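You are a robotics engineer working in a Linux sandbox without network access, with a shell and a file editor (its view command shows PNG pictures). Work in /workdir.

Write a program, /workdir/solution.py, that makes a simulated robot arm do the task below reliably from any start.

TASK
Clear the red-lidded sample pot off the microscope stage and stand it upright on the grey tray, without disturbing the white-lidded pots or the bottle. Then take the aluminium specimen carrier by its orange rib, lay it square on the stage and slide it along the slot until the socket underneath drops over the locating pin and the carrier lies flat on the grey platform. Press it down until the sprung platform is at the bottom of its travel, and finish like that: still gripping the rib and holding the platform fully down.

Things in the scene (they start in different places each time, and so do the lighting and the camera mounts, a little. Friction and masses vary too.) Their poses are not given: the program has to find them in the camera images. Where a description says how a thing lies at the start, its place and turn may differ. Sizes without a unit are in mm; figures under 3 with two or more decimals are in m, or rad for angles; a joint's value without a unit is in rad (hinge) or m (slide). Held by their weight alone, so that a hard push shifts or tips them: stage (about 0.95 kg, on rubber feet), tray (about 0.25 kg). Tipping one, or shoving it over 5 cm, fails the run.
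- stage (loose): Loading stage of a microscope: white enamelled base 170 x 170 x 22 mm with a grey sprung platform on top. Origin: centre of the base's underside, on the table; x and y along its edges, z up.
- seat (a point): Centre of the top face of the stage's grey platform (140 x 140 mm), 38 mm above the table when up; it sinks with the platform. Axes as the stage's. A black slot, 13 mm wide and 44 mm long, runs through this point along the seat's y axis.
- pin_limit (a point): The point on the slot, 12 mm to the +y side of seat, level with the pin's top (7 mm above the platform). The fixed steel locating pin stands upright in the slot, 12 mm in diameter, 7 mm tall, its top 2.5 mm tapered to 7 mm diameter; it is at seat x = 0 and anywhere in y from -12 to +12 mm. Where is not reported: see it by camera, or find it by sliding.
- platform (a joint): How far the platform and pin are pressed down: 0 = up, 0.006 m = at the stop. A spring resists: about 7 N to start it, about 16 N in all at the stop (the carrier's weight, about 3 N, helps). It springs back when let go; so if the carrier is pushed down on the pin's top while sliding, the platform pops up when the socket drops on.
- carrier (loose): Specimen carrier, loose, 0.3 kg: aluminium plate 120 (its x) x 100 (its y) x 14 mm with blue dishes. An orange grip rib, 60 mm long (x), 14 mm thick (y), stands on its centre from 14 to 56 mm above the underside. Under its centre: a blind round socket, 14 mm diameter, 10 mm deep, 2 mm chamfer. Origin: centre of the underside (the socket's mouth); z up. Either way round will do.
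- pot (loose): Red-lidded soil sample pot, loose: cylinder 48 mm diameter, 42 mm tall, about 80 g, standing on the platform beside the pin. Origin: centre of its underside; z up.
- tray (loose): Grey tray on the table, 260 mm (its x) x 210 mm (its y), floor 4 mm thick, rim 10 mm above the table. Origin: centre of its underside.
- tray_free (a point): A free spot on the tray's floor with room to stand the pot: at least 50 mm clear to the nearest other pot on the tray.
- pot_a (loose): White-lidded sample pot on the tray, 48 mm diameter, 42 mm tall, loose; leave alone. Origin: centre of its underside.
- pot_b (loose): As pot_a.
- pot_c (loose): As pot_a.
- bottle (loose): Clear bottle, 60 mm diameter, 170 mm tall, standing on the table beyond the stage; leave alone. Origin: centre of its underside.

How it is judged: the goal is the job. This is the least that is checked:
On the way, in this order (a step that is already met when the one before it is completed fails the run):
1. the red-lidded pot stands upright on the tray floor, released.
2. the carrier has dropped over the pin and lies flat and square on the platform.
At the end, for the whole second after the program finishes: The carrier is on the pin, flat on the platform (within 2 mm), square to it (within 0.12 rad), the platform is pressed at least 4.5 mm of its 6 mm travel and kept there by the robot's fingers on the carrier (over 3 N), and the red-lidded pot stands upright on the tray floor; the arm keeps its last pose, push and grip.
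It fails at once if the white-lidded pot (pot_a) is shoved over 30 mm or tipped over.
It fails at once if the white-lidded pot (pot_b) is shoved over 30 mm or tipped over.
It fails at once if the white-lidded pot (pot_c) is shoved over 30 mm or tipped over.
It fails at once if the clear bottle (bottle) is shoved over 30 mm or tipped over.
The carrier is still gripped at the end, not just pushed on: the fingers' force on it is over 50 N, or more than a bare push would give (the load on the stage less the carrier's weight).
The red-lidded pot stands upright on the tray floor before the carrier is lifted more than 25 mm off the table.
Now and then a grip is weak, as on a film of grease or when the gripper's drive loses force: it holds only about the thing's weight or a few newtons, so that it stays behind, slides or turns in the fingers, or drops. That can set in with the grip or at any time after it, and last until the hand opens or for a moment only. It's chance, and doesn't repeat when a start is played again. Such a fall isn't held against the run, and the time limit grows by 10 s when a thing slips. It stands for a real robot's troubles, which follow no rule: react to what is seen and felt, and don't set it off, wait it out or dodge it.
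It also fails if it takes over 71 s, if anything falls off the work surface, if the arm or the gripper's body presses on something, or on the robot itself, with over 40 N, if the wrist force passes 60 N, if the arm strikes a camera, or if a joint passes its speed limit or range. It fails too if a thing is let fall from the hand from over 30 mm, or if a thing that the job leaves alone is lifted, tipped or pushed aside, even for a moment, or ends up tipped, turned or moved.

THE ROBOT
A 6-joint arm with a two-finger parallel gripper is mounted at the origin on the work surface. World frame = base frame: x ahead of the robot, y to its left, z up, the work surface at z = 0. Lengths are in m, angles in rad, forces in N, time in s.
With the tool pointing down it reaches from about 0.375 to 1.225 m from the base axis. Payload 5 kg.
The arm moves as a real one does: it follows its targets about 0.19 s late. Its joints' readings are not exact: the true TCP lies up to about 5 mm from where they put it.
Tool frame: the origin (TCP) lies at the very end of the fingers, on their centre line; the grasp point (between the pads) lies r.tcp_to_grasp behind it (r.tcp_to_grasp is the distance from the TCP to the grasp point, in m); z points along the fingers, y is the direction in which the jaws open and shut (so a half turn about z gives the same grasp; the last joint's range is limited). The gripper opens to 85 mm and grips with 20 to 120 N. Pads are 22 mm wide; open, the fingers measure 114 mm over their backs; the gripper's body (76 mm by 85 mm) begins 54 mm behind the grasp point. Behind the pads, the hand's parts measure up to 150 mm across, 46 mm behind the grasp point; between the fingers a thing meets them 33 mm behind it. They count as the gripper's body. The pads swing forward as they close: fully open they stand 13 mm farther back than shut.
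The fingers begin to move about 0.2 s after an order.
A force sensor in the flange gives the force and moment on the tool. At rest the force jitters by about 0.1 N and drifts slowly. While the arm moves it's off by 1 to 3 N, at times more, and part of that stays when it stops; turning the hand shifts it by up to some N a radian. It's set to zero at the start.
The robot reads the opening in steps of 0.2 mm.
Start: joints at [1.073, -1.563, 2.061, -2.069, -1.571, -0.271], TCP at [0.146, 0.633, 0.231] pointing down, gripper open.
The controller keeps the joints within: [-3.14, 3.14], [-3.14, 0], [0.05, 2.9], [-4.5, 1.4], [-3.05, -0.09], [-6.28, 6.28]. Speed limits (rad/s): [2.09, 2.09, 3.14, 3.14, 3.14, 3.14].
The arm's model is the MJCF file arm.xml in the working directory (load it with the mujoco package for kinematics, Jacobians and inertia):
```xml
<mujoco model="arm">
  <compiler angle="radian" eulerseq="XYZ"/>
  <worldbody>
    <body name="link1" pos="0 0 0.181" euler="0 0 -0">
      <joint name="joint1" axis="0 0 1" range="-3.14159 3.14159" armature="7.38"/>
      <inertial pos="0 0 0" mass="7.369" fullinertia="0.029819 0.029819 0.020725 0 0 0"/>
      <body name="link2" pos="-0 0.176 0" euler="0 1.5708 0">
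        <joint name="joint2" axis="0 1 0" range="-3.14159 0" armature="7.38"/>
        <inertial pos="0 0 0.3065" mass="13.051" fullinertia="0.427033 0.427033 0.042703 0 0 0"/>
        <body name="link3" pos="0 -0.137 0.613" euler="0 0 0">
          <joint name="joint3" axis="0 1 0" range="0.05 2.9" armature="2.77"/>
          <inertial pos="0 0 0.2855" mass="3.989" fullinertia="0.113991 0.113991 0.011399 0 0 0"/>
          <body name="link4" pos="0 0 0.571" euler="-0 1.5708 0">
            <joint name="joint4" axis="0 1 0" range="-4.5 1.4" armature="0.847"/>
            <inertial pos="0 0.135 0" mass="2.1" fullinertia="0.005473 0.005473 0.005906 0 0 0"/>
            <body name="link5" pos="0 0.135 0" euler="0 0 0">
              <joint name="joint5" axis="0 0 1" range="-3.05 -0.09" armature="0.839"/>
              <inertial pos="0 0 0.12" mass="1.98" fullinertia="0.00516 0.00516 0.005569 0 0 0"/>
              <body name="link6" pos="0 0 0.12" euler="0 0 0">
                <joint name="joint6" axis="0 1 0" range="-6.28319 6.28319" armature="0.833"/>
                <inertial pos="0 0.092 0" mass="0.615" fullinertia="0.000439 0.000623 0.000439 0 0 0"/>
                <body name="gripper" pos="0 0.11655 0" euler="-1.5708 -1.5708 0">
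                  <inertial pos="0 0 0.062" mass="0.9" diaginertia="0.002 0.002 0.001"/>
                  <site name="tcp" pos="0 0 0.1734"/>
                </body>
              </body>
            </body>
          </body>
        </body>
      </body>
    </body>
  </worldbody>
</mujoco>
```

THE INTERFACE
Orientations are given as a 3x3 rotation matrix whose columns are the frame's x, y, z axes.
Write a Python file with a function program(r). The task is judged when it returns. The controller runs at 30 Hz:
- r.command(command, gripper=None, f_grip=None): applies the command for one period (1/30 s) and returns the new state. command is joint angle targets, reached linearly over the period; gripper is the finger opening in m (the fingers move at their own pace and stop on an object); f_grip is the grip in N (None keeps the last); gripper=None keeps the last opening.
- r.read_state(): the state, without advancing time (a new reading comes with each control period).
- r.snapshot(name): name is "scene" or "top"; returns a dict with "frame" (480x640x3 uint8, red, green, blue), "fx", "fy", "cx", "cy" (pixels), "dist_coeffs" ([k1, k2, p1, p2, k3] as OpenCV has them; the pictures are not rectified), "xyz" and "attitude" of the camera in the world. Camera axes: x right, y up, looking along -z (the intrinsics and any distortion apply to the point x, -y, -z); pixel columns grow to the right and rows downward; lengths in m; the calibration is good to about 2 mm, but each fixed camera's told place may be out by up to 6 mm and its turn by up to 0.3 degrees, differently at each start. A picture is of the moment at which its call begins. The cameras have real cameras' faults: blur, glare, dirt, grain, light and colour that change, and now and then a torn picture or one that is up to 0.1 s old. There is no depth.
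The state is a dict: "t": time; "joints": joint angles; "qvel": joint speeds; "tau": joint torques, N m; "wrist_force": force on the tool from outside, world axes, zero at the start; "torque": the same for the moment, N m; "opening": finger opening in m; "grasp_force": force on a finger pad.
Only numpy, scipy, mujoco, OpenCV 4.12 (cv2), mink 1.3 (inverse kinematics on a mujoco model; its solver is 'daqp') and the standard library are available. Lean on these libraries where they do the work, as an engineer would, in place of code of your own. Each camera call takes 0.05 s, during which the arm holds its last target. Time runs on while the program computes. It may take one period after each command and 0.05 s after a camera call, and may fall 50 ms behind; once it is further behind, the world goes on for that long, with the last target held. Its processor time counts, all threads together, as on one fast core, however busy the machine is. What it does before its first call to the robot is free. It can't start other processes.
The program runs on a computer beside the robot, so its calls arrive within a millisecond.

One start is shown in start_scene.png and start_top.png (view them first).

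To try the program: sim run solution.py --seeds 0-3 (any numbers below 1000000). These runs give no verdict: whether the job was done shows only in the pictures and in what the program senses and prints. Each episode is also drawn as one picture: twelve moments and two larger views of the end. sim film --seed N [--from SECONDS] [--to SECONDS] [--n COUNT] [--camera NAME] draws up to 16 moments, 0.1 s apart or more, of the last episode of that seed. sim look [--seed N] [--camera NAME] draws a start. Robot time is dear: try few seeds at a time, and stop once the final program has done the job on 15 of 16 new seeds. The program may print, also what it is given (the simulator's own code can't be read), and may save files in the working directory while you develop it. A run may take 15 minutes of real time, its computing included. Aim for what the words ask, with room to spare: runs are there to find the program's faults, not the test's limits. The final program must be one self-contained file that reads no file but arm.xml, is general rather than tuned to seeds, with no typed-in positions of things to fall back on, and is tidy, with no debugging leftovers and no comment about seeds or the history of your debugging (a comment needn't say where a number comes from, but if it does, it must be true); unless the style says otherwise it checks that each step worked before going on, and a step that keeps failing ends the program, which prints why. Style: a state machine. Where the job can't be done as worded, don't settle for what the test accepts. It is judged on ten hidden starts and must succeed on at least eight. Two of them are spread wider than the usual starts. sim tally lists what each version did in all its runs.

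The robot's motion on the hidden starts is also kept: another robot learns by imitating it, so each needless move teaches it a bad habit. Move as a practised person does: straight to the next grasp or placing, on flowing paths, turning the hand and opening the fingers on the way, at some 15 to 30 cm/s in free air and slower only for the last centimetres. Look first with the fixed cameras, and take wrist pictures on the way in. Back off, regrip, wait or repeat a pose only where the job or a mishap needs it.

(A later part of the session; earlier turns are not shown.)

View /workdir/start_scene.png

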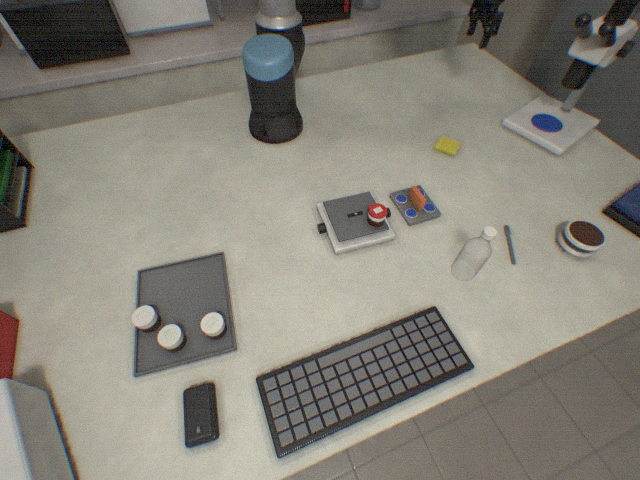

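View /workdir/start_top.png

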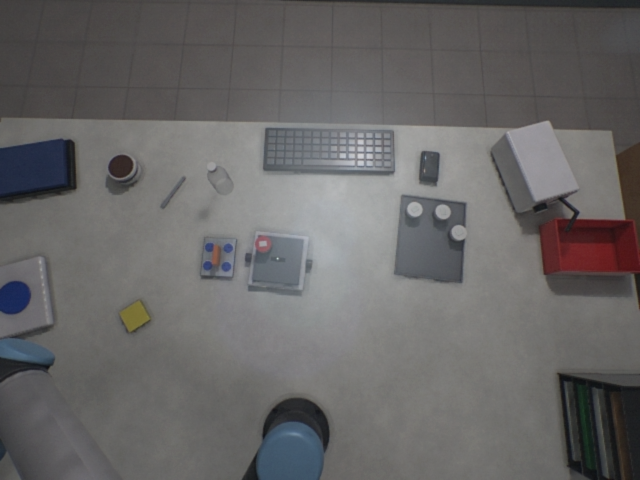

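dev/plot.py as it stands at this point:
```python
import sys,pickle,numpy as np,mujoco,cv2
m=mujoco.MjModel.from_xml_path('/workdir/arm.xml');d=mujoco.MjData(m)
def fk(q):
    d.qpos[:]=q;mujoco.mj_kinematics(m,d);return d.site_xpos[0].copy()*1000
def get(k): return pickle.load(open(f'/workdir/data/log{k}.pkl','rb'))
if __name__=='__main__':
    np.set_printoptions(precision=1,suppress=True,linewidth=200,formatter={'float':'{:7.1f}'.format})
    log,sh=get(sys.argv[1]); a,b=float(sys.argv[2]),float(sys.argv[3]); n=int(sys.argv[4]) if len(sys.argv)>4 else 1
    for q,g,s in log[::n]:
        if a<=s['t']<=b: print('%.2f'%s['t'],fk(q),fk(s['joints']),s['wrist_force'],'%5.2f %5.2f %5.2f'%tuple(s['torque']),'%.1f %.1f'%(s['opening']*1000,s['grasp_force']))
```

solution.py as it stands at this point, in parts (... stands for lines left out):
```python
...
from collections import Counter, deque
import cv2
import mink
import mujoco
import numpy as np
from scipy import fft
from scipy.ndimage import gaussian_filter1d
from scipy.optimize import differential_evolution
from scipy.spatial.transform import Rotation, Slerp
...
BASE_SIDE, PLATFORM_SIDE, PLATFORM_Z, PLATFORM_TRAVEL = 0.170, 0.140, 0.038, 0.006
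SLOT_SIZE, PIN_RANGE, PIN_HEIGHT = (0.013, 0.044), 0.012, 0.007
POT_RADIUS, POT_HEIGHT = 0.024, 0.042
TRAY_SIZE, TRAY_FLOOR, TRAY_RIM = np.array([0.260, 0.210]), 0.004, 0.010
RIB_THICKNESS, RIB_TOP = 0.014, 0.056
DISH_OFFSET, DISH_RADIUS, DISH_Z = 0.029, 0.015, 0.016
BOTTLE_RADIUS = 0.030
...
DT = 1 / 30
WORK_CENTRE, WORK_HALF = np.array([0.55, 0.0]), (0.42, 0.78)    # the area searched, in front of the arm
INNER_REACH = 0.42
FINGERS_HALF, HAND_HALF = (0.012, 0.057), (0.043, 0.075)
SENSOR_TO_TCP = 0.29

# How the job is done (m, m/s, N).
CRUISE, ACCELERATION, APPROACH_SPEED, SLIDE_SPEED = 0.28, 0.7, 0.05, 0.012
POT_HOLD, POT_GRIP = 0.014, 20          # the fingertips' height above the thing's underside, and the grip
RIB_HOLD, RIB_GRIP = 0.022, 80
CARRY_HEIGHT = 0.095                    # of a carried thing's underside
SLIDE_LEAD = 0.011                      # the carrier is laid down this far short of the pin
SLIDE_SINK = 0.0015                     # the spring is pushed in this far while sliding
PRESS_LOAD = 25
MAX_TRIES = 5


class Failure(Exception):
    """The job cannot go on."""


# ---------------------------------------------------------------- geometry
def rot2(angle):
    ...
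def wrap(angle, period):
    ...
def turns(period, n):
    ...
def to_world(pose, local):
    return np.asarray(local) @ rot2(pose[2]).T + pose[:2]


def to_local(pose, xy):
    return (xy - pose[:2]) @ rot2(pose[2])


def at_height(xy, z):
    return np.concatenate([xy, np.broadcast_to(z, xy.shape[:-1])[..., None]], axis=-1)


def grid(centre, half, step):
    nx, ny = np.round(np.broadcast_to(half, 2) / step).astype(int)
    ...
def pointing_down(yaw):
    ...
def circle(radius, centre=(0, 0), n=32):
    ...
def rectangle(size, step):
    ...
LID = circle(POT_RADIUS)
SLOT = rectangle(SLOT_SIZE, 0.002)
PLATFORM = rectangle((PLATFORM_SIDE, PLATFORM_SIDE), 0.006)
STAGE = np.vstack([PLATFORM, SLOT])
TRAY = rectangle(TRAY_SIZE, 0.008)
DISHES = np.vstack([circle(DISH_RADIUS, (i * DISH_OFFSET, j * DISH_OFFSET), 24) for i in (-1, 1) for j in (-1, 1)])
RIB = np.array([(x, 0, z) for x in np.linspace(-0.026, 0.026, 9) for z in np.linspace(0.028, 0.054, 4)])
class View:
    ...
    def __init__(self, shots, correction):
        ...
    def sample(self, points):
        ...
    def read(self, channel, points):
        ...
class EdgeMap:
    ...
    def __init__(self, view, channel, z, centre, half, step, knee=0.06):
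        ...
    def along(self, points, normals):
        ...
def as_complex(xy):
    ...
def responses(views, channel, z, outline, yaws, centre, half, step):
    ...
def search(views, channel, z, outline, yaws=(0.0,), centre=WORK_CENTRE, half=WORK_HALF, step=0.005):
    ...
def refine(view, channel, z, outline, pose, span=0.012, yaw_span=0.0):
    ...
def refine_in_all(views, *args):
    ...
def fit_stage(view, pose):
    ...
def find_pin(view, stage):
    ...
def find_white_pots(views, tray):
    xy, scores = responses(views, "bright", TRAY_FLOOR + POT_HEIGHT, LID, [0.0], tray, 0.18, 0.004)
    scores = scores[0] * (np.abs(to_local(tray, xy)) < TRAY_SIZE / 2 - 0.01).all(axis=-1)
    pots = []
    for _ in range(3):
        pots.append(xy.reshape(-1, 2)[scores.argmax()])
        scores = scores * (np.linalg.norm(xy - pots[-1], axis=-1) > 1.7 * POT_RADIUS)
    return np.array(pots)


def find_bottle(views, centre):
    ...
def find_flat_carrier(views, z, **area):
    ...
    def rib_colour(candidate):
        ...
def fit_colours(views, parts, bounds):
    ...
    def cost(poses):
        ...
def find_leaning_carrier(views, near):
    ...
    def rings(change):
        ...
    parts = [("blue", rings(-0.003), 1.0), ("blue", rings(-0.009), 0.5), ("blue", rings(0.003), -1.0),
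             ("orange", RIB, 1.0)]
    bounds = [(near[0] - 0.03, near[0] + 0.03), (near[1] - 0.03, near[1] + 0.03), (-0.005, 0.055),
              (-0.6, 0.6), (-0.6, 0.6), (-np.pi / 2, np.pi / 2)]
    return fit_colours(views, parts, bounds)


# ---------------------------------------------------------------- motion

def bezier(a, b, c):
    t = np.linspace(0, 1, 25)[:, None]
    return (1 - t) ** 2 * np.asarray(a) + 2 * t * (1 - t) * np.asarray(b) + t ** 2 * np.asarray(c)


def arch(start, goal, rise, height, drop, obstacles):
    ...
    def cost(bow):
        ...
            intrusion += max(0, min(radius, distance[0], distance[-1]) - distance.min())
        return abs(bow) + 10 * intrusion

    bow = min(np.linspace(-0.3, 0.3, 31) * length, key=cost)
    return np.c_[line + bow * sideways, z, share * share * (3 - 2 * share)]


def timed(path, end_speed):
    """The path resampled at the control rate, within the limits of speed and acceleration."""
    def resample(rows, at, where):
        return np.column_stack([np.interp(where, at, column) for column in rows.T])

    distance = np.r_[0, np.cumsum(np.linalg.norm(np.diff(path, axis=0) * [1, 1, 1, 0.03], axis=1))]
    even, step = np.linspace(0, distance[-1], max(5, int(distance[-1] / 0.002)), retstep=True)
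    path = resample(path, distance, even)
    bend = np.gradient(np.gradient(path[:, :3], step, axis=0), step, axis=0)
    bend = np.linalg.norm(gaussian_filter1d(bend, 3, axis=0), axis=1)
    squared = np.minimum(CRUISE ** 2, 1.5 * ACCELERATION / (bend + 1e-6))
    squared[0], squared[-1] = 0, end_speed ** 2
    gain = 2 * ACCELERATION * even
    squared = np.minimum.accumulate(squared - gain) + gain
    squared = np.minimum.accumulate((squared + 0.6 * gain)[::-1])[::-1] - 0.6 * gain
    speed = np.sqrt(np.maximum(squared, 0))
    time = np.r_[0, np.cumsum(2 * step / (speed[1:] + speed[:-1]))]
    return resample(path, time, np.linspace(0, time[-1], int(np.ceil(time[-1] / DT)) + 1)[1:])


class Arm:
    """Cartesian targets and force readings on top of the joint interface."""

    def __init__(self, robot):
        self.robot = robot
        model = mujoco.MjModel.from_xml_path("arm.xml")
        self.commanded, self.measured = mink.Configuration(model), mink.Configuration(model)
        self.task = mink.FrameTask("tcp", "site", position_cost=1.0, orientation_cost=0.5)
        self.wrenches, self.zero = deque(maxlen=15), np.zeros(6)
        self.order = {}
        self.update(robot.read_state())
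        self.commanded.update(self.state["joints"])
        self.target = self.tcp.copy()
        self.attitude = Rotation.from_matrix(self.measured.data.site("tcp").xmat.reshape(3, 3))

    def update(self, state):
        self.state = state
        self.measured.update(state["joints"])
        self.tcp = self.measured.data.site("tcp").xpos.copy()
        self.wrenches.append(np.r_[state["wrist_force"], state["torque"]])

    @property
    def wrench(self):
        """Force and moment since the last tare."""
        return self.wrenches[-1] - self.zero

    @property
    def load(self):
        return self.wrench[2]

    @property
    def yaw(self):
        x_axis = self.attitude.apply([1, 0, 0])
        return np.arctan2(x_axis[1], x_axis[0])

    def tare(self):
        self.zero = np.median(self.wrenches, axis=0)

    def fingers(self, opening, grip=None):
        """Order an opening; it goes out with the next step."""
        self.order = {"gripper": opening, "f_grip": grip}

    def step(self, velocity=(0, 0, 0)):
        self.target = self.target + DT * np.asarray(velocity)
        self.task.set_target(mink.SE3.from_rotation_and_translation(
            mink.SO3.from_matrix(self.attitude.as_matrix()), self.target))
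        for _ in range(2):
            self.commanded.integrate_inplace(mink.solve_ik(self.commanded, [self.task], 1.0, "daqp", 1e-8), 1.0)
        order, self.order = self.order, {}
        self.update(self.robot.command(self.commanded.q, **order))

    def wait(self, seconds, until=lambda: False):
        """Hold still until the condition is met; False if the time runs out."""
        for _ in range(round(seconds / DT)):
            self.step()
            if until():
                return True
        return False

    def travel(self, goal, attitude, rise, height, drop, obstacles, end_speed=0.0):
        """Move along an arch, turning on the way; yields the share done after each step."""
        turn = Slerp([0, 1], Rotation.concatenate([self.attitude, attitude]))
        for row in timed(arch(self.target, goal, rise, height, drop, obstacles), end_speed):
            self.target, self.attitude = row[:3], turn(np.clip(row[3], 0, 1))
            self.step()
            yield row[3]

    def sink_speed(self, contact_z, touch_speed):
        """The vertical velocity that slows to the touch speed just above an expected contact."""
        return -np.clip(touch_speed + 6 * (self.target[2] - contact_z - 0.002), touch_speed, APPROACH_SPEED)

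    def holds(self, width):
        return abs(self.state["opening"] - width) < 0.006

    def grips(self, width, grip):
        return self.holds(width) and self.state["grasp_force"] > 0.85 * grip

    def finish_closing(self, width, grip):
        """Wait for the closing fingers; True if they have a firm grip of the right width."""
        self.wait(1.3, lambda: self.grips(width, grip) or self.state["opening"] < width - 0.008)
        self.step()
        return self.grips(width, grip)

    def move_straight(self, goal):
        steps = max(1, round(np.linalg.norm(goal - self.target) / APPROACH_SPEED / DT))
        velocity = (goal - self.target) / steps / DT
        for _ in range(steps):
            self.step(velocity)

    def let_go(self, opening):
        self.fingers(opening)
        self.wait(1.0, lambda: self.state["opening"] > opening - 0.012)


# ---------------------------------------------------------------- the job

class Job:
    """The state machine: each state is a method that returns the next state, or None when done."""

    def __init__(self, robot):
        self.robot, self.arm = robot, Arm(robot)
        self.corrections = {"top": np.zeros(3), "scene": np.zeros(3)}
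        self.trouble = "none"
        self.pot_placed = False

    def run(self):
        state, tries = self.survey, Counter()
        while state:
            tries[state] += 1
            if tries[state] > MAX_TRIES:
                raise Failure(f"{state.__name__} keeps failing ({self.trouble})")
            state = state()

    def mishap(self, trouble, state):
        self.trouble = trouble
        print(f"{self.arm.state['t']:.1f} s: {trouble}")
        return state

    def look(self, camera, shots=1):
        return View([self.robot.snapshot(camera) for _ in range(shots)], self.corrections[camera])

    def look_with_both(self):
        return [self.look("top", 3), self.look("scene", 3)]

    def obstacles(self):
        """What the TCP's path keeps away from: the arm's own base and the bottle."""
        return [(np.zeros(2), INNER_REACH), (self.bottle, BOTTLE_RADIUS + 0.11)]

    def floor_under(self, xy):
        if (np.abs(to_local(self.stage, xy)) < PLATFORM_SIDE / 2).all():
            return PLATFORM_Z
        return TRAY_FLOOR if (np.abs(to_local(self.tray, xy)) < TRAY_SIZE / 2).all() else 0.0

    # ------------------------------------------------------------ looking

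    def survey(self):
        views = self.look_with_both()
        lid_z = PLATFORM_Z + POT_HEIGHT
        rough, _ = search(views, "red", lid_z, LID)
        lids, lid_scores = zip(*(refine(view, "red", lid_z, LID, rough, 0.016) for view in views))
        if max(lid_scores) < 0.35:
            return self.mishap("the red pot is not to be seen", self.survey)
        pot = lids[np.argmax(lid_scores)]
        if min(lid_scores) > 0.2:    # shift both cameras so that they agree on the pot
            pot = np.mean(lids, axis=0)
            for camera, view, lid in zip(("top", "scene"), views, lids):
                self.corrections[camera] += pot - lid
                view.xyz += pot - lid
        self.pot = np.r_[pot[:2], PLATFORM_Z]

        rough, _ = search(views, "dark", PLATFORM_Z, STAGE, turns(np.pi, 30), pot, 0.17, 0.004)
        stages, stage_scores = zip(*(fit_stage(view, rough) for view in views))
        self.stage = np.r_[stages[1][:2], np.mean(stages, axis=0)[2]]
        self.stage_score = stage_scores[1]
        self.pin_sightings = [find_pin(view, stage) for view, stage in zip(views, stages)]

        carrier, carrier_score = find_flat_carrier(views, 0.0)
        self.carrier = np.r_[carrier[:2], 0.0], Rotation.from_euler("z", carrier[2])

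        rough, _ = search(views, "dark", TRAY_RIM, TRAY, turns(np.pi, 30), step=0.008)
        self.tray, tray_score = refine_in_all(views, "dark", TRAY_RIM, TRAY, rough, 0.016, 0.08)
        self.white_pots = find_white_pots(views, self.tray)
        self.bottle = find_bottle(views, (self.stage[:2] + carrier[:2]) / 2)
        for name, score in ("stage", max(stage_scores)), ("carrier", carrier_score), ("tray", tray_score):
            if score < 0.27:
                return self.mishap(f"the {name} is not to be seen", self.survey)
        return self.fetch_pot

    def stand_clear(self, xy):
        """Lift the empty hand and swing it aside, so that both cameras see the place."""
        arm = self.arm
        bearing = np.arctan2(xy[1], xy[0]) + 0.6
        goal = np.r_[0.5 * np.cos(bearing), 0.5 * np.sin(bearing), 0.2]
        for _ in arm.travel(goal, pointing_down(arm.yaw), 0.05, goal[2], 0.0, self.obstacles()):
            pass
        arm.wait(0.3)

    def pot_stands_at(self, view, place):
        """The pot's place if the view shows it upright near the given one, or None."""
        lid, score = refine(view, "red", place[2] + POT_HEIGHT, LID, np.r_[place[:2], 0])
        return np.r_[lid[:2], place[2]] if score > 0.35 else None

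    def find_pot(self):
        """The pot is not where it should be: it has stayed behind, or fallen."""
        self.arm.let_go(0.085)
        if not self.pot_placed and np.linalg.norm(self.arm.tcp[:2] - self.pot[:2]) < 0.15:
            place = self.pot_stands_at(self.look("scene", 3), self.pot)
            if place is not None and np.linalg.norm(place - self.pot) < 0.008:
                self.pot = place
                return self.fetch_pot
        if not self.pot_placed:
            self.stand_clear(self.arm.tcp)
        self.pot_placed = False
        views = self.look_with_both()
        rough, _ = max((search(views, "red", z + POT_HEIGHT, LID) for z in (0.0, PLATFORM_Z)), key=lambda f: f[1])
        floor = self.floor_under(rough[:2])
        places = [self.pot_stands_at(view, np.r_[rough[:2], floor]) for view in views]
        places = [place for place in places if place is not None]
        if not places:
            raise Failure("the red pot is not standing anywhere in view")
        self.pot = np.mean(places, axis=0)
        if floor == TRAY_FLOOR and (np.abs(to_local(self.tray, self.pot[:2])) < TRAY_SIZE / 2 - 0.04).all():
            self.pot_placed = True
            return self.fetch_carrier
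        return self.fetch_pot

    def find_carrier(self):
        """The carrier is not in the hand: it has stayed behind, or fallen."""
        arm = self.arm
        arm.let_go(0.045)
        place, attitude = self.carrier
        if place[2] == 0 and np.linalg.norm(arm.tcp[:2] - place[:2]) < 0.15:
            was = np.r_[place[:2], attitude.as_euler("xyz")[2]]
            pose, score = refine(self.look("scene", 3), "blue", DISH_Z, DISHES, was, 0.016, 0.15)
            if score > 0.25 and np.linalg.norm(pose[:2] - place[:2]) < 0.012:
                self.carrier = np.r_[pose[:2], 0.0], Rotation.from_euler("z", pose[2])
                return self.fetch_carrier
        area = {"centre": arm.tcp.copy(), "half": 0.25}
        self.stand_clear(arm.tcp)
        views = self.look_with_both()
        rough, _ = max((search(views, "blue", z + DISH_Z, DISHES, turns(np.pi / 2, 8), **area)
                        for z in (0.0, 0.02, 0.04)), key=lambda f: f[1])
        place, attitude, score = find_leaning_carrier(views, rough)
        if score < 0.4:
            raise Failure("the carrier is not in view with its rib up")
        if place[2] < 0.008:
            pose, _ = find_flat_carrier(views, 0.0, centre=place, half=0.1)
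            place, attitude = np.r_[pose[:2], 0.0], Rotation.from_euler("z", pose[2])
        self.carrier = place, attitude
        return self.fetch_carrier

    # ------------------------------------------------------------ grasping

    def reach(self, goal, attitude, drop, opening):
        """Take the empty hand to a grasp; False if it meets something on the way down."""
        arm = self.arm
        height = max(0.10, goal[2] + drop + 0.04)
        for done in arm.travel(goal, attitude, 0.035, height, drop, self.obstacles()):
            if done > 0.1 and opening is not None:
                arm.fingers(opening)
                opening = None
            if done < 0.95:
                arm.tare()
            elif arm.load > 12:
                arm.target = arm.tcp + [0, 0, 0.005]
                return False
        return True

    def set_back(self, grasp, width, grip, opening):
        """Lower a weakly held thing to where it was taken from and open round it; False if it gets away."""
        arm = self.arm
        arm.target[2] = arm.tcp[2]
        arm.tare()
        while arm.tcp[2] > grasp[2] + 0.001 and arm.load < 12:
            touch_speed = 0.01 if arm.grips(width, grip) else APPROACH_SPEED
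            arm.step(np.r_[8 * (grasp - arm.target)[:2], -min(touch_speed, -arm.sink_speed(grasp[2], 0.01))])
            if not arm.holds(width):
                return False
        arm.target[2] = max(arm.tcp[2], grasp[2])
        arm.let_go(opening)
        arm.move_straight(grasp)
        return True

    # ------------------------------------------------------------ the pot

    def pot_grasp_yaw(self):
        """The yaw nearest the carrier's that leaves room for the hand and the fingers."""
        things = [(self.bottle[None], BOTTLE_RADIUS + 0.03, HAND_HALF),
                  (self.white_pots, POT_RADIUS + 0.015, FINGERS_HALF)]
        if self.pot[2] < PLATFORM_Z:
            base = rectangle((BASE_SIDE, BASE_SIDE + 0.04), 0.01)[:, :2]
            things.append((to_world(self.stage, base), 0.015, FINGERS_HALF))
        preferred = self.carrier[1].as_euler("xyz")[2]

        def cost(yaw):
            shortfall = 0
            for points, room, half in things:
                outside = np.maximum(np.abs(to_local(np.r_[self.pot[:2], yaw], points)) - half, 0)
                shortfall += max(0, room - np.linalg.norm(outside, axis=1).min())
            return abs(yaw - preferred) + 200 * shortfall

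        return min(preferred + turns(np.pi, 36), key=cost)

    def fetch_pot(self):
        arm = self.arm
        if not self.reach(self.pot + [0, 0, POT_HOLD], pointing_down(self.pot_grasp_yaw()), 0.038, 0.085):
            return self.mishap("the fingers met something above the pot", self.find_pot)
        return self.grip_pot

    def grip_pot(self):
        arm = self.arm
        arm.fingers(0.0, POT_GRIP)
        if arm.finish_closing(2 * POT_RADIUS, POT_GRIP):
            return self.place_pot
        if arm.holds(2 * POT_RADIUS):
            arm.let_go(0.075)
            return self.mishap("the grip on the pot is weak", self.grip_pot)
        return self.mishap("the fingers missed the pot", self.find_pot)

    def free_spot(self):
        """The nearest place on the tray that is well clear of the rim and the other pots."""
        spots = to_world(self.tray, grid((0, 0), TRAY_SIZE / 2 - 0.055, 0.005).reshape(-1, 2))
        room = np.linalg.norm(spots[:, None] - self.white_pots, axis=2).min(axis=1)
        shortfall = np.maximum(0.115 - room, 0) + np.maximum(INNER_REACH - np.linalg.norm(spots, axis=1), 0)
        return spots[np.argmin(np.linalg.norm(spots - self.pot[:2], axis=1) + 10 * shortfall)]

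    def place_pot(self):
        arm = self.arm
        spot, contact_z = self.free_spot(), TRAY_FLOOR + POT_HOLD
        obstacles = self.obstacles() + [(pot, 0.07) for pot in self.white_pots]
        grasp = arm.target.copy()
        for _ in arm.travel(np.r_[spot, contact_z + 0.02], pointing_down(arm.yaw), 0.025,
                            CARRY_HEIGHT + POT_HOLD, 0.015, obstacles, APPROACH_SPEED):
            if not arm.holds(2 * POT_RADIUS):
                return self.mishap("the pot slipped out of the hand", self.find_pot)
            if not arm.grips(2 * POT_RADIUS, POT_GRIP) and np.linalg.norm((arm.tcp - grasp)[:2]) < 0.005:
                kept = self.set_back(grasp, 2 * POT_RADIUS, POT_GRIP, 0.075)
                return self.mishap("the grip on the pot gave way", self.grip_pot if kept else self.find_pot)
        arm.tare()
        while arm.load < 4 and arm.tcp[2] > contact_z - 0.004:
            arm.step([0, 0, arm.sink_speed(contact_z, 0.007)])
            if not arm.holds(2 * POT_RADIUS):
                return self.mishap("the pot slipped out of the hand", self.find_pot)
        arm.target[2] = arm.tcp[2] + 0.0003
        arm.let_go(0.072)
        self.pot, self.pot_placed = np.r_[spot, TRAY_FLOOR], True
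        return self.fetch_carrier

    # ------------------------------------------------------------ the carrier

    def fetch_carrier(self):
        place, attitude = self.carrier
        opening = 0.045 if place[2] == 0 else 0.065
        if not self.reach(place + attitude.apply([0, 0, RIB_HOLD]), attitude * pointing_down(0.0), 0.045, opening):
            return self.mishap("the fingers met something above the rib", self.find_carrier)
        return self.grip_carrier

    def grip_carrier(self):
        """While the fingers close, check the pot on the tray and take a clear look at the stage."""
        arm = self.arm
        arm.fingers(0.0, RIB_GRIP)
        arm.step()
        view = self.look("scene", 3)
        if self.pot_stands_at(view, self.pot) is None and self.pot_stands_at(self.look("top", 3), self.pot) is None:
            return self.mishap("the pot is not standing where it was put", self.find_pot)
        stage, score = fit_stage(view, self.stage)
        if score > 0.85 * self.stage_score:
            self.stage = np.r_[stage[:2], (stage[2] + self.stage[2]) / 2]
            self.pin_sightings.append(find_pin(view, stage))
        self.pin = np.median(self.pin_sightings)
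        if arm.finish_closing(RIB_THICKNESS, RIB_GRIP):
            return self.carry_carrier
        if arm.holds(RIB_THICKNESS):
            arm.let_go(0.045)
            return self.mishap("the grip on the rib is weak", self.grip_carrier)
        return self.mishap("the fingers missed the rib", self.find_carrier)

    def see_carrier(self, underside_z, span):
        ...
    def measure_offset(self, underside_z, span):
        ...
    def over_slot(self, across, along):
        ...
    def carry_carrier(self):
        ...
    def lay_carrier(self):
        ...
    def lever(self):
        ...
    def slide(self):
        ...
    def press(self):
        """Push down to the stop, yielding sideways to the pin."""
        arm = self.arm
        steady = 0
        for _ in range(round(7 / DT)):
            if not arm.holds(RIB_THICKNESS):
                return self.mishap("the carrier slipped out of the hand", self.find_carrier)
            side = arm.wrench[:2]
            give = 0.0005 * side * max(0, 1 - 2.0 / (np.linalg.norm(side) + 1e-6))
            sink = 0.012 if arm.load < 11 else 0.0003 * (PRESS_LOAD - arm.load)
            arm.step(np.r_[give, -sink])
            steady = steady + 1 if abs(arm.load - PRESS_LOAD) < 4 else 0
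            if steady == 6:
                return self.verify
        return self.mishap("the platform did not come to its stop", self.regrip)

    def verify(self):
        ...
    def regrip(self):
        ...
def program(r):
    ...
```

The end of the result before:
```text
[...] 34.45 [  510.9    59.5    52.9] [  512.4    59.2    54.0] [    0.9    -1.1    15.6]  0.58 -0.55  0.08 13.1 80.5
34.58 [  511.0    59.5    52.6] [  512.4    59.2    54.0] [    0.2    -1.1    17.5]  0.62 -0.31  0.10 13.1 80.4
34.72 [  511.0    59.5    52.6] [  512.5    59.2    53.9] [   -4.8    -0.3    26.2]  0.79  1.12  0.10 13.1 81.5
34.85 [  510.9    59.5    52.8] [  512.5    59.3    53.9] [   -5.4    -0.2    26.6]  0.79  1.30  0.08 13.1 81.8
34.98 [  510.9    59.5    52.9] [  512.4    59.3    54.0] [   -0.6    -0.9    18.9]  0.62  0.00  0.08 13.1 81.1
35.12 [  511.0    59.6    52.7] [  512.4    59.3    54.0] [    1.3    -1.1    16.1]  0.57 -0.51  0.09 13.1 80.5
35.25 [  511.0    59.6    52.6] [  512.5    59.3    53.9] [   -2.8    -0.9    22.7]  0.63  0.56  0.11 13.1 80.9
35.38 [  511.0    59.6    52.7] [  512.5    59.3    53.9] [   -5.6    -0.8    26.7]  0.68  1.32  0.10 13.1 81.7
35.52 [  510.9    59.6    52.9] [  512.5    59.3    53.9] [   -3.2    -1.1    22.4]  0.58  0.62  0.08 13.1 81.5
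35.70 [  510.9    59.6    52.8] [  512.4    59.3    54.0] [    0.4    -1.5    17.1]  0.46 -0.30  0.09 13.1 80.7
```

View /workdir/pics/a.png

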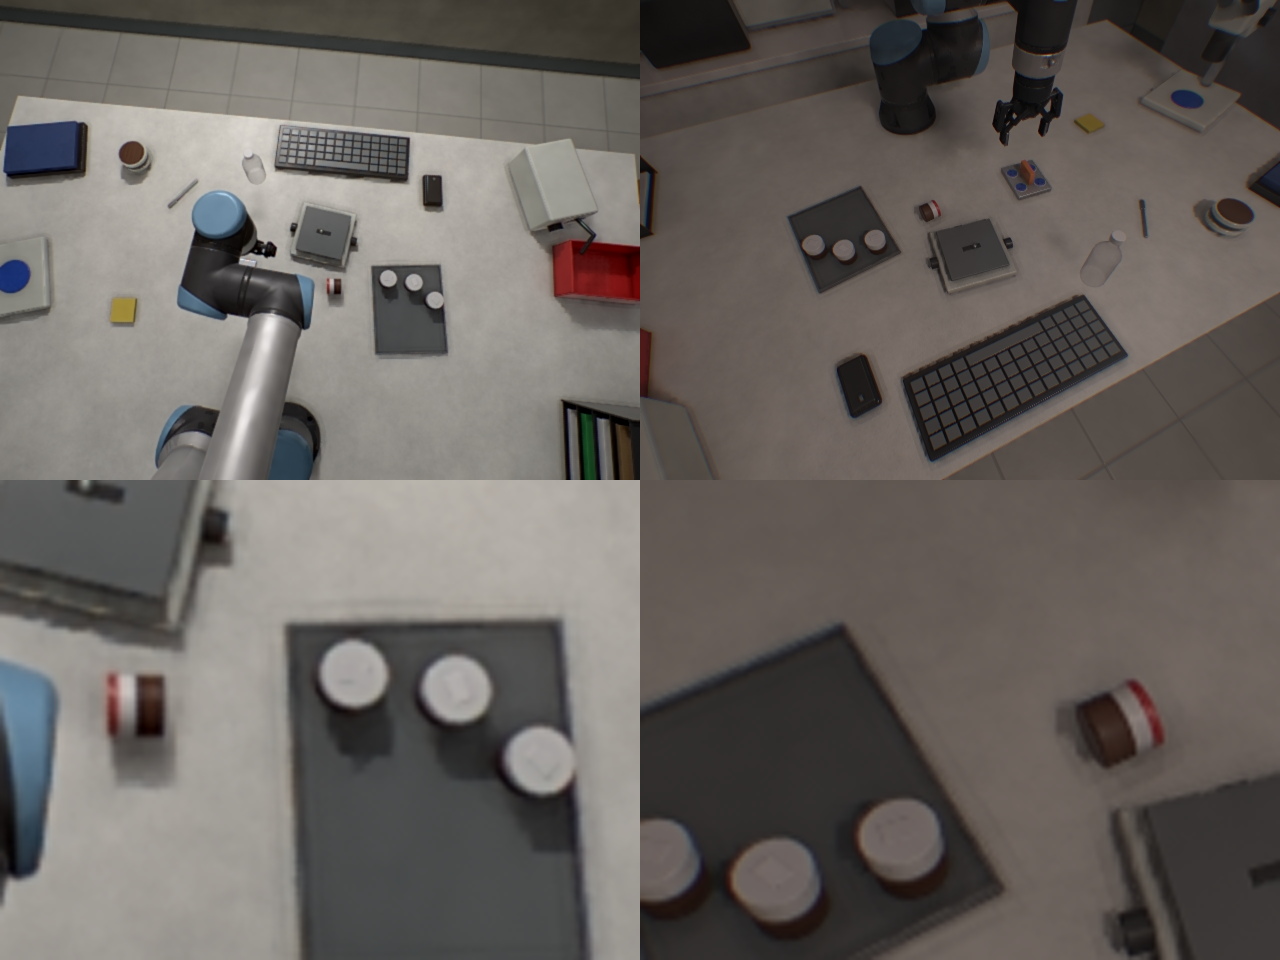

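```bash
cd /workdir; python - <<'E'
s=open('solution.py').read()
def rep(a,b):
    global s
    assert s.count(a)==1,(s.count(a),a)
    s=s.replace(a,b)
def between(a,b,new):
    global s
    i=s.index(a); j=s.index(b,i); s=s[:i]+new+s[j:]

rep('''# ---------------------------------------------------------------- motion
''','''def find_lying_pot(views, floor_under):
    """The place of a pot lying on its side, the bearing of its lid, and the score of the fit."""
    def band(*heights, radius=POT_RADIUS, angles=np.linspace(-1.1, 1.1, 7)):
        return np.array([(h - POT_HEIGHT / 2, radius * np.sin(a), radius * np.cos(a)) for h in heights for a in angles])

    beside = band(0.006, 0.016, 0.038, radius=POT_RADIUS + 0.006, angles=(-1.6, 1.6))
    parts = [("red", band(0.037, 0.040), 1.0), ("orange", band(0.004, 0.010, 0.017), 1.0),
             ("red", band(0.025, 0.029), -0.7), ("red", beside, -0.5)]
    xy = grid(WORK_CENTRE, WORK_HALF, 0.003)
    red = views[0].read("red", at_height(xy, 1.5 * POT_RADIUS))
    _, _, stats, centres = cv2.connectedComponentsWithStats((red > 0.35).astype(np.uint8))
    best = (None, None, 0.0)
    for blob in np.argsort(-stats[:, cv2.CC_STAT_AREA]):
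        if 10 < stats[blob, cv2.CC_STAT_AREA] < 300:
            x, y = xy[0, 0] + 0.003 * centres[blob, ::-1]
            floor = floor_under(np.array([x, y]))
            z = floor + POT_RADIUS
            bounds = [(x - 0.03, x + 0.03), (y - 0.03, y + 0.03), (z - 0.001, z + 0.001),
                      (-0.01, 0.01), (-0.01, 0.01), (-4, 4)]
            centre, attitude, score = fit_colours(views, parts, bounds)
            best = max(best, (np.r_[centre[:2], floor], attitude.as_euler("xyz")[2], score), key=lambda fit: fit[2])
    return best


# ---------------------------------------------------------------- motion
''')
rep('''def timed(path, end_speed):
    """The path resampled at the control rate, within the limits of speed and acceleration."""''',
'''def timed(path, turn_length, end_speed):
    """The path resampled at the control rate, within the limits of speed and acceleration.

    The hand's turn counts as a move of turn_length.
    """''')
rep("[1, 1, 1, 0.03]","[1, 1, 1, turn_length]")
rep('''        for row in timed(arch(self.target, goal, rise, height, drop, obstacles), end_speed):
''','''        tilt = np.linalg.norm(attitude.apply([0, 0, 1]) - self.attitude.apply([0, 0, 1]))
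        turn_length = 0.001 + 0.13 * (attitude * self.attitude.inv()).magnitude() + 0.15 * tilt
        for row in timed(arch(self.target, goal, rise, height, drop, obstacles), turn_length, end_speed):
''')
rep("PRESS_LOAD = 25\n","PRESS_LOAD = 25\nRIGHTING_TILT = np.radians(65)          # turned up this far, a lying pot settles on its base when let go\n")
rep("        self.pot_placed = False\n\n    def run","        self.pot_placed = False\n        self.lid_bearing = None    # of the pot, if it lies on its side\n\n    def run")
between("    def pot_stands_at(","    def find_carrier(",'''    def pot_stands_near(self, view, place, span=0.014):
        """The pot's place if the view shows it upright near the given one, or None."""
        lid, score = refine(view, "red", place[2] + POT_HEIGHT, LID, np.r_[place[:2], 0], span)
        return np.r_[lid[:2], place[2]] if score > 0.35 else None

    def find_pot(self):
        """The pot is not where it should be: it has stayed behind, or fallen."""
        arm = self.arm
        arm.let_go(0.085)
        self.pot_placed, self.lid_bearing = False, None
        if np.linalg.norm(arm.tcp[:2] - self.pot[:2]) < 0.15 and self.pot[2] == PLATFORM_Z:
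            place = self.pot_stands_near(self.look("scene", 3), self.pot, 0.024)
            if place is not None and self.floor_under(place[:2]) == PLATFORM_Z:
                self.pot = place
                return self.fetch_pot
        if np.linalg.norm(arm.tcp[:2] - self.carrier[0][:2]) > 0.02:
            self.stand_clear(arm.tcp)
        views = self.look_with_both()
        rough, _ = max((search(views, "red", z + POT_HEIGHT, LID) for z in (0.0, PLATFORM_Z)), key=lambda f: f[1])
        floor = self.floor_under(rough[:2])
        place = self.pot_stands_near(views[0], np.r_[rough[:2], floor])
        if place is None:
            place, self.lid_bearing, score = find_lying_pot(views, self.floor_under)
            if score < 0.45:
                self.stand_clear(arm.tcp, -0.6 if arm.tcp[1] > 0.3 else 0.4)
                return self.mishap("the red pot is not to be seen upright or on its side", self.find_pot)
        elif floor == TRAY_FLOOR and (np.abs(to_local(self.tray, place[:2])) < TRAY_SIZE / 2 - 0.035).all():
            self.pot_placed = True
        self.pot = place
        return self.fetch_carrier if self.pot_placed else self.fetch_pot

''')
rep('''                self.stand_clear(arm.tcp, -0.6 if arm.tcp[1] > 0.3 else 0.4)
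''','')
rep('''        if np.linalg.norm(arm.tcp[:2] - self.carrier[0][:2]) > 0.02:
            self.stand_clear(arm.tcp)
''','''        if arm.tcp[2] < LOOKOUT_HEIGHT - 0.01 and np.linalg.norm(arm.tcp[:2] - self.carrier[0][:2]) > 0.02:
            self.stand_clear(arm.tcp)
''')
rep("+ 0.6\n        goal = np.r_[0.5 * np.cos(bearing), 0.5 * np.sin(bearing), 0.2]","+ 0.7\n        goal = np.r_[0.5 * np.cos(bearing), 0.5 * np.sin(bearing), LOOKOUT_HEIGHT]")
rep("SLIDE_LEAD = 0.011 ","LOOKOUT_HEIGHT = 0.2                    # of the TCP while the cameras look for a lost thing\nSLIDE_LEAD = 0.011 ")
rep('''        self.pot_placed, self.lid_bearing = False, None
''','''        self.lid_bearing = None
''')
rep('''            self.pot_placed = True
        self.pot = place
        return self.fetch_carrier if self.pot_placed else self.fetch_pot
''','''            self.pot = place
            return self.fetch_carrier
        self.pot = place
        return self.fetch_pot
''')
rep("        self.pot_placed = False\n","")
s=s.replace("self.pot_stands_at(view, self.pot) is None and self.pot_stands_at(self.look(\"top\", 3), self.pot) is None:",
 "self.pot_stands_near(view, self.pot) is None and self.pot_stands_near(self.look(\"top\", 3), self.pot) is None:")
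between("    def pot_grasp_yaw(","    # ------------------------------------------------------------ the carrier",'''    def crowding(self, pose, hand_half, low_half):
        """By how much a hand at the pose (x, y, yaw) lacks room, given its half sizes overall and low down."""
        things = [(self.bottle[None], BOTTLE_RADIUS + 0.03, hand_half), (self.white_pots, POT_RADIUS + 0.015, low_half)]
        if self.floor_under(pose[:2]) < PLATFORM_Z:
            base = rectangle((BASE_SIDE, BASE_SIDE), 0.01)[:, :2]
            things.append((to_world(self.stage, base), 0.015, low_half))
        return sum(max(0, room - distance_to_box(to_local(pose, points), half).min()) for points, room, half in things)

    def fetch_pot(self):
        """Take the pot across its sides; a lying one that is hemmed in, by its ends."""
        def crowding(yaw):
            return self.crowding(np.r_[self.pot[:2], yaw], HAND_HALF, FINGERS_HALF)

        self.pot_width = 2 * POT_RADIUS
        if self.lid_bearing is None:
            preferred = self.carrier[1].as_euler("xyz")[2]
            yaw = min(preferred + turns(np.pi, 36), key=lambda yaw: abs(yaw - preferred) + 200 * crowding(yaw))
        elif crowding(self.lid_bearing) < crowding(self.lid_bearing + np.pi / 2) + 0.008:
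            yaw = wrap(self.lid_bearing, np.pi)
        else:
            yaw, self.pot_width = wrap(self.lid_bearing + np.pi / 2, np.pi), POT_HEIGHT
        if not self.reach(self.pot + [0, 0, POT_HOLD], pointing_down(yaw), 0.038, 0.085):
            return self.mishap("the fingers met something above the pot", self.find_pot)
        return self.grip_pot

    def grip_pot(self):
        arm = self.arm
        arm.fingers(0.0, POT_GRIP)
        if arm.finish_closing(self.pot_width, POT_GRIP):
            return self.place_pot
        if arm.holds(self.pot_width):
            arm.let_go(0.075)
            return self.mishap("the grip on the pot is weak", self.grip_pot)
        return self.mishap("the fingers missed the pot", self.find_pot)

    def free_spot(self, room_wanted):
        """The nearest place on the tray that is well clear of the rim and the other pots."""
        spots = to_world(self.tray, grid((0, 0), TRAY_SIZE / 2 - 0.055, 0.005).reshape(-1, 2))
        room = np.linalg.norm(spots[:, None] - self.white_pots, axis=2).min(axis=1)
        shortfall = np.maximum(room_wanted - room, 0) + np.maximum(INNER_REACH - np.linalg.norm(spots, axis=1), 0)
        return spots[np.argmin(np.linalg.norm(spots - self.pot[:2], axis=1) + 10 * shortfall)]

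    def righting_pose(self, spot):
        """The TCP's place and attitude that stand a lying pot on the rim of its base, ready to settle on the spot."""
        def crowding(bearing):
            behind = to_world(np.r_[spot, bearing], [-0.09, 0])
            return self.crowding(np.r_[behind, bearing], (0.2, HAND_HALF[1]), (0.09, HAND_HALF[1]))

        bearing = min(np.arctan2(spot[1], spot[0]) + np.array([np.pi / 2, -np.pi / 2]), key=crowding)
        lean = Rotation.from_euler("yz", [-RIGHTING_TILT, bearing])
        rim = np.r_[to_world(np.r_[spot, bearing], [POT_RADIUS, 0]), TRAY_FLOOR]
        return rim + lean.apply([POT_HEIGHT / 2, 0, POT_HOLD]), lean * pointing_down(self.arm.yaw - self.lid_bearing)

    def place_pot(self):
        arm = self.arm
        upright, righting = self.lid_bearing is None, self.lid_bearing is not None and self.pot_width != POT_HEIGHT
        spot = self.free_spot(0.115 if upright else 0.135)
        goal, attitude = np.r_[spot, TRAY_FLOOR + POT_HOLD], arm.attitude
        if righting:
            goal, attitude = self.righting_pose(spot)
        obstacles = self.obstacles() + [(pot, 0.07) for pot in self.white_pots]
        grasp = arm.target.copy()
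        for _ in arm.travel(goal + [0, 0, 0.02], attitude, 0.025, CARRY_HEIGHT + POT_HOLD, 0.015,
                            obstacles, APPROACH_SPEED):
            if not arm.holds(self.pot_width):
                return self.mishap("the pot slipped out of the hand", self.find_pot)
            if not arm.grips(self.pot_width, POT_GRIP) and np.linalg.norm((arm.tcp - grasp)[:2]) < 0.005:
                kept = self.set_back(grasp, self.pot_width, POT_GRIP, 0.075)
                return self.mishap("the grip on the pot gave way", self.grip_pot if kept else self.find_pot)
        arm.tare()
        expected_z = goal[2] if upright else goal[2] + 0.008
        while arm.load < 4 and arm.tcp[2] > goal[2] - 0.004:
            arm.step([0, 0, arm.sink_speed(expected_z, 0.007)])
            if not arm.holds(self.pot_width):
                return self.mishap("the pot slipped out of the hand", self.find_pot)
        arm.target[2] = arm.tcp[2] + 0.0003
        arm.let_go(0.072)
        self.pot = np.r_[spot, TRAY_FLOOR]
        return self.fetch_carrier if upright or righting else self.find_pot

''')
rep('''def at_height(xy, z):''','''def distance_to_box(points, half):
    """The points' distances from a box about the origin; negative inside it."""
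    beyond = np.abs(points) - half
    return np.linalg.norm(np.maximum(beyond, 0), axis=-1) + np.minimum(beyond.max(axis=-1), 0)


def at_height(xy, z):''')
rep('''        if (np.abs(to_local(self.stage, xy)) < PLATFORM_SIDE / 2).all():''','''        if distance_to_box(to_local(self.stage, xy), PLATFORM_SIDE / 2) < 0:''')
rep('''(np.abs(to_local(self.tray, xy)) < TRAY_SIZE / 2).all() else''','''distance_to_box(to_local(self.tray, xy), TRAY_SIZE / 2) < 0 else''')
rep('''(np.abs(to_local(self.tray, place[:2])) < TRAY_SIZE / 2 - 0.035).all():''','''distance_to_box(to_local(self.tray, place[:2]), TRAY_SIZE / 2) < -0.035:''')
rep('''(np.abs(to_local(tray, xy)) < TRAY_SIZE / 2 - 0.01).all(axis=-1)''','''(distance_to_box(to_local(tray, xy), TRAY_SIZE / 2) < -0.01)''')
rep('''        if not self.reach(place + attitude.apply([0, 0, RIB_HOLD]), attitude * pointing_down(0.0), 0.045, opening):''',
'''        hand = min((attitude * pointing_down(yaw) for yaw in (0, np.pi)),
                   key=lambda hand: (hand * self.arm.attitude.inv()).magnitude())
        if not self.reach(place + attitude.apply([0, 0, RIB_HOLD]), hand, 0.045, opening):''')
between("            side = arm.wrench[:2]\n","        return self.mishap(\"the platform did not",'''            if arm.load < 11:
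                side = arm.wrench[:2]
                arm.step(np.r_[0.0005 * side * max(0, 1 - 2.0 / (np.linalg.norm(side) + 1e-6)), -0.012])
            else:
                arm.step([0, 0, 0.00022 * (arm.load - PRESS_LOAD)])
            steady = steady + 1 if abs(arm.load - PRESS_LOAD) < 4 else 0
            if steady == 6:
                return self.verify
''')
rep('''        if place[2] == 0 and np.linalg.norm(arm.tcp[:2] - place[:2]) < 0.15:''','''        if place[2] == 0 and np.linalg.norm(arm.tcp[:2] - place[:2]) < 0.12:''')
rep("was, 0.016, 0.15)","was, 0.024, 0.2)")
rep("place[:2]) < 0.012:","place[:2]) < 0.02:")
open('solution.py','w').write(s)
E
cat > dev/t4.py <<'E'
import sys,time; sys.path.insert(0,'/workdir')
from solution import *
from plot import get
np.set_printoptions(precision=3,suppress=True)
for k in sys.argv[1:]:
    log,sh=get(k)
    idx=[i for i in range(len(sh)-5) if [s[0] for s in sh[i:i+6]]==['top']*3+['scene']*3]
    for i in idx:
        V=[View([s[2] for s in sh[j:j+3]],np.zeros(3)) for j in (i,i+3)]
        t=time.process_time(); o=find_lying_pot(V,lambda xy:0.); 
        r=max((search(V, "red", z + POT_HEIGHT, LID) for z in (0.0, PLATFORM_Z)), key=lambda f: f[1])
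        print(k,sh[i][1],o,time.process_time()-t,r,[refine(v,'red',.042,LID,r[0],.014)[1] for v in V])
E
cd dev; python t4.py 29426 32941 30782
```

```text
29426 0 (array([ 0.562, -0.02 ,  0.   ]), np.float64(1.031883749017239), np.float64(0.5291124582290649)) 0.9007369070000002 (array([0.58 , 0.005, 0.   ]), np.float32(0.7159897)) [np.float32(0.6538284), np.float32(0.28092825)]
29426 8.5667 (array([ 0.432, -0.091,  0.   ]), np.float64(1.6407664981481578), np.float64(0.942437469959259)) 0.9107933590000004 (array([ 0.495, -0.76 ,  0.   ]), np.float32(0.36688477)) [np.float32(0.32047957), np.float32(0.24224922)]
32941 0 (array([0.789, 0.597, 0.   ]), np.float64(1.5497466414421543), np.float64(0.759745180606842)) 1.447750171 (array([0.55, 0.12, 0.  ]), np.float32(0.66342133)) [np.float32(0.68739605), np.float32(0.321599)]
32941 8.25 (array([ 0.527, -0.038,  0.   ]), np.float64(-1.8206462862160526), np.float64(0.7297528386116028)) 0.6354378120000002 (array([ 0.515, -0.07 ,  0.   ]), np.float32(0.6513059)) [np.float32(0.64860713), np.float32(0.7321001)]
30782 0 (array([0.546, 0.098, 0.   ]), np.float64(1.9947455027133012), np.float64(0.4623568058013916)) 0.3229557639999996 (array([0.52 , 0.125, 0.   ]), np.float32(0.5605179)) [np.float32(0.5935737), np.float32(0.33864754)]
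30782 10.3167 (array([ 0.534, -0.176,  0.   ]), np.float64(1.9158696087684017), np.float64(0.6832044124603271)) 0.2341278960000004 (array([ 0.52 , -0.145,  0.   ]), np.float32(0.64200497)) [np.float32(0.61501145), np.float32(0.7083249)]
30782 23.6 (array([ 0.531, -0.32 ,  0.   ]), np.float64(2.0678178188109033), np.float64(0.6832990646362305)) 0.2962459339999999 (array([ 0.51, -0.29,  0.  ]), np.float32(0.5734924)) [np.float32(0.5967692), np.float32(0.68496025)]
```

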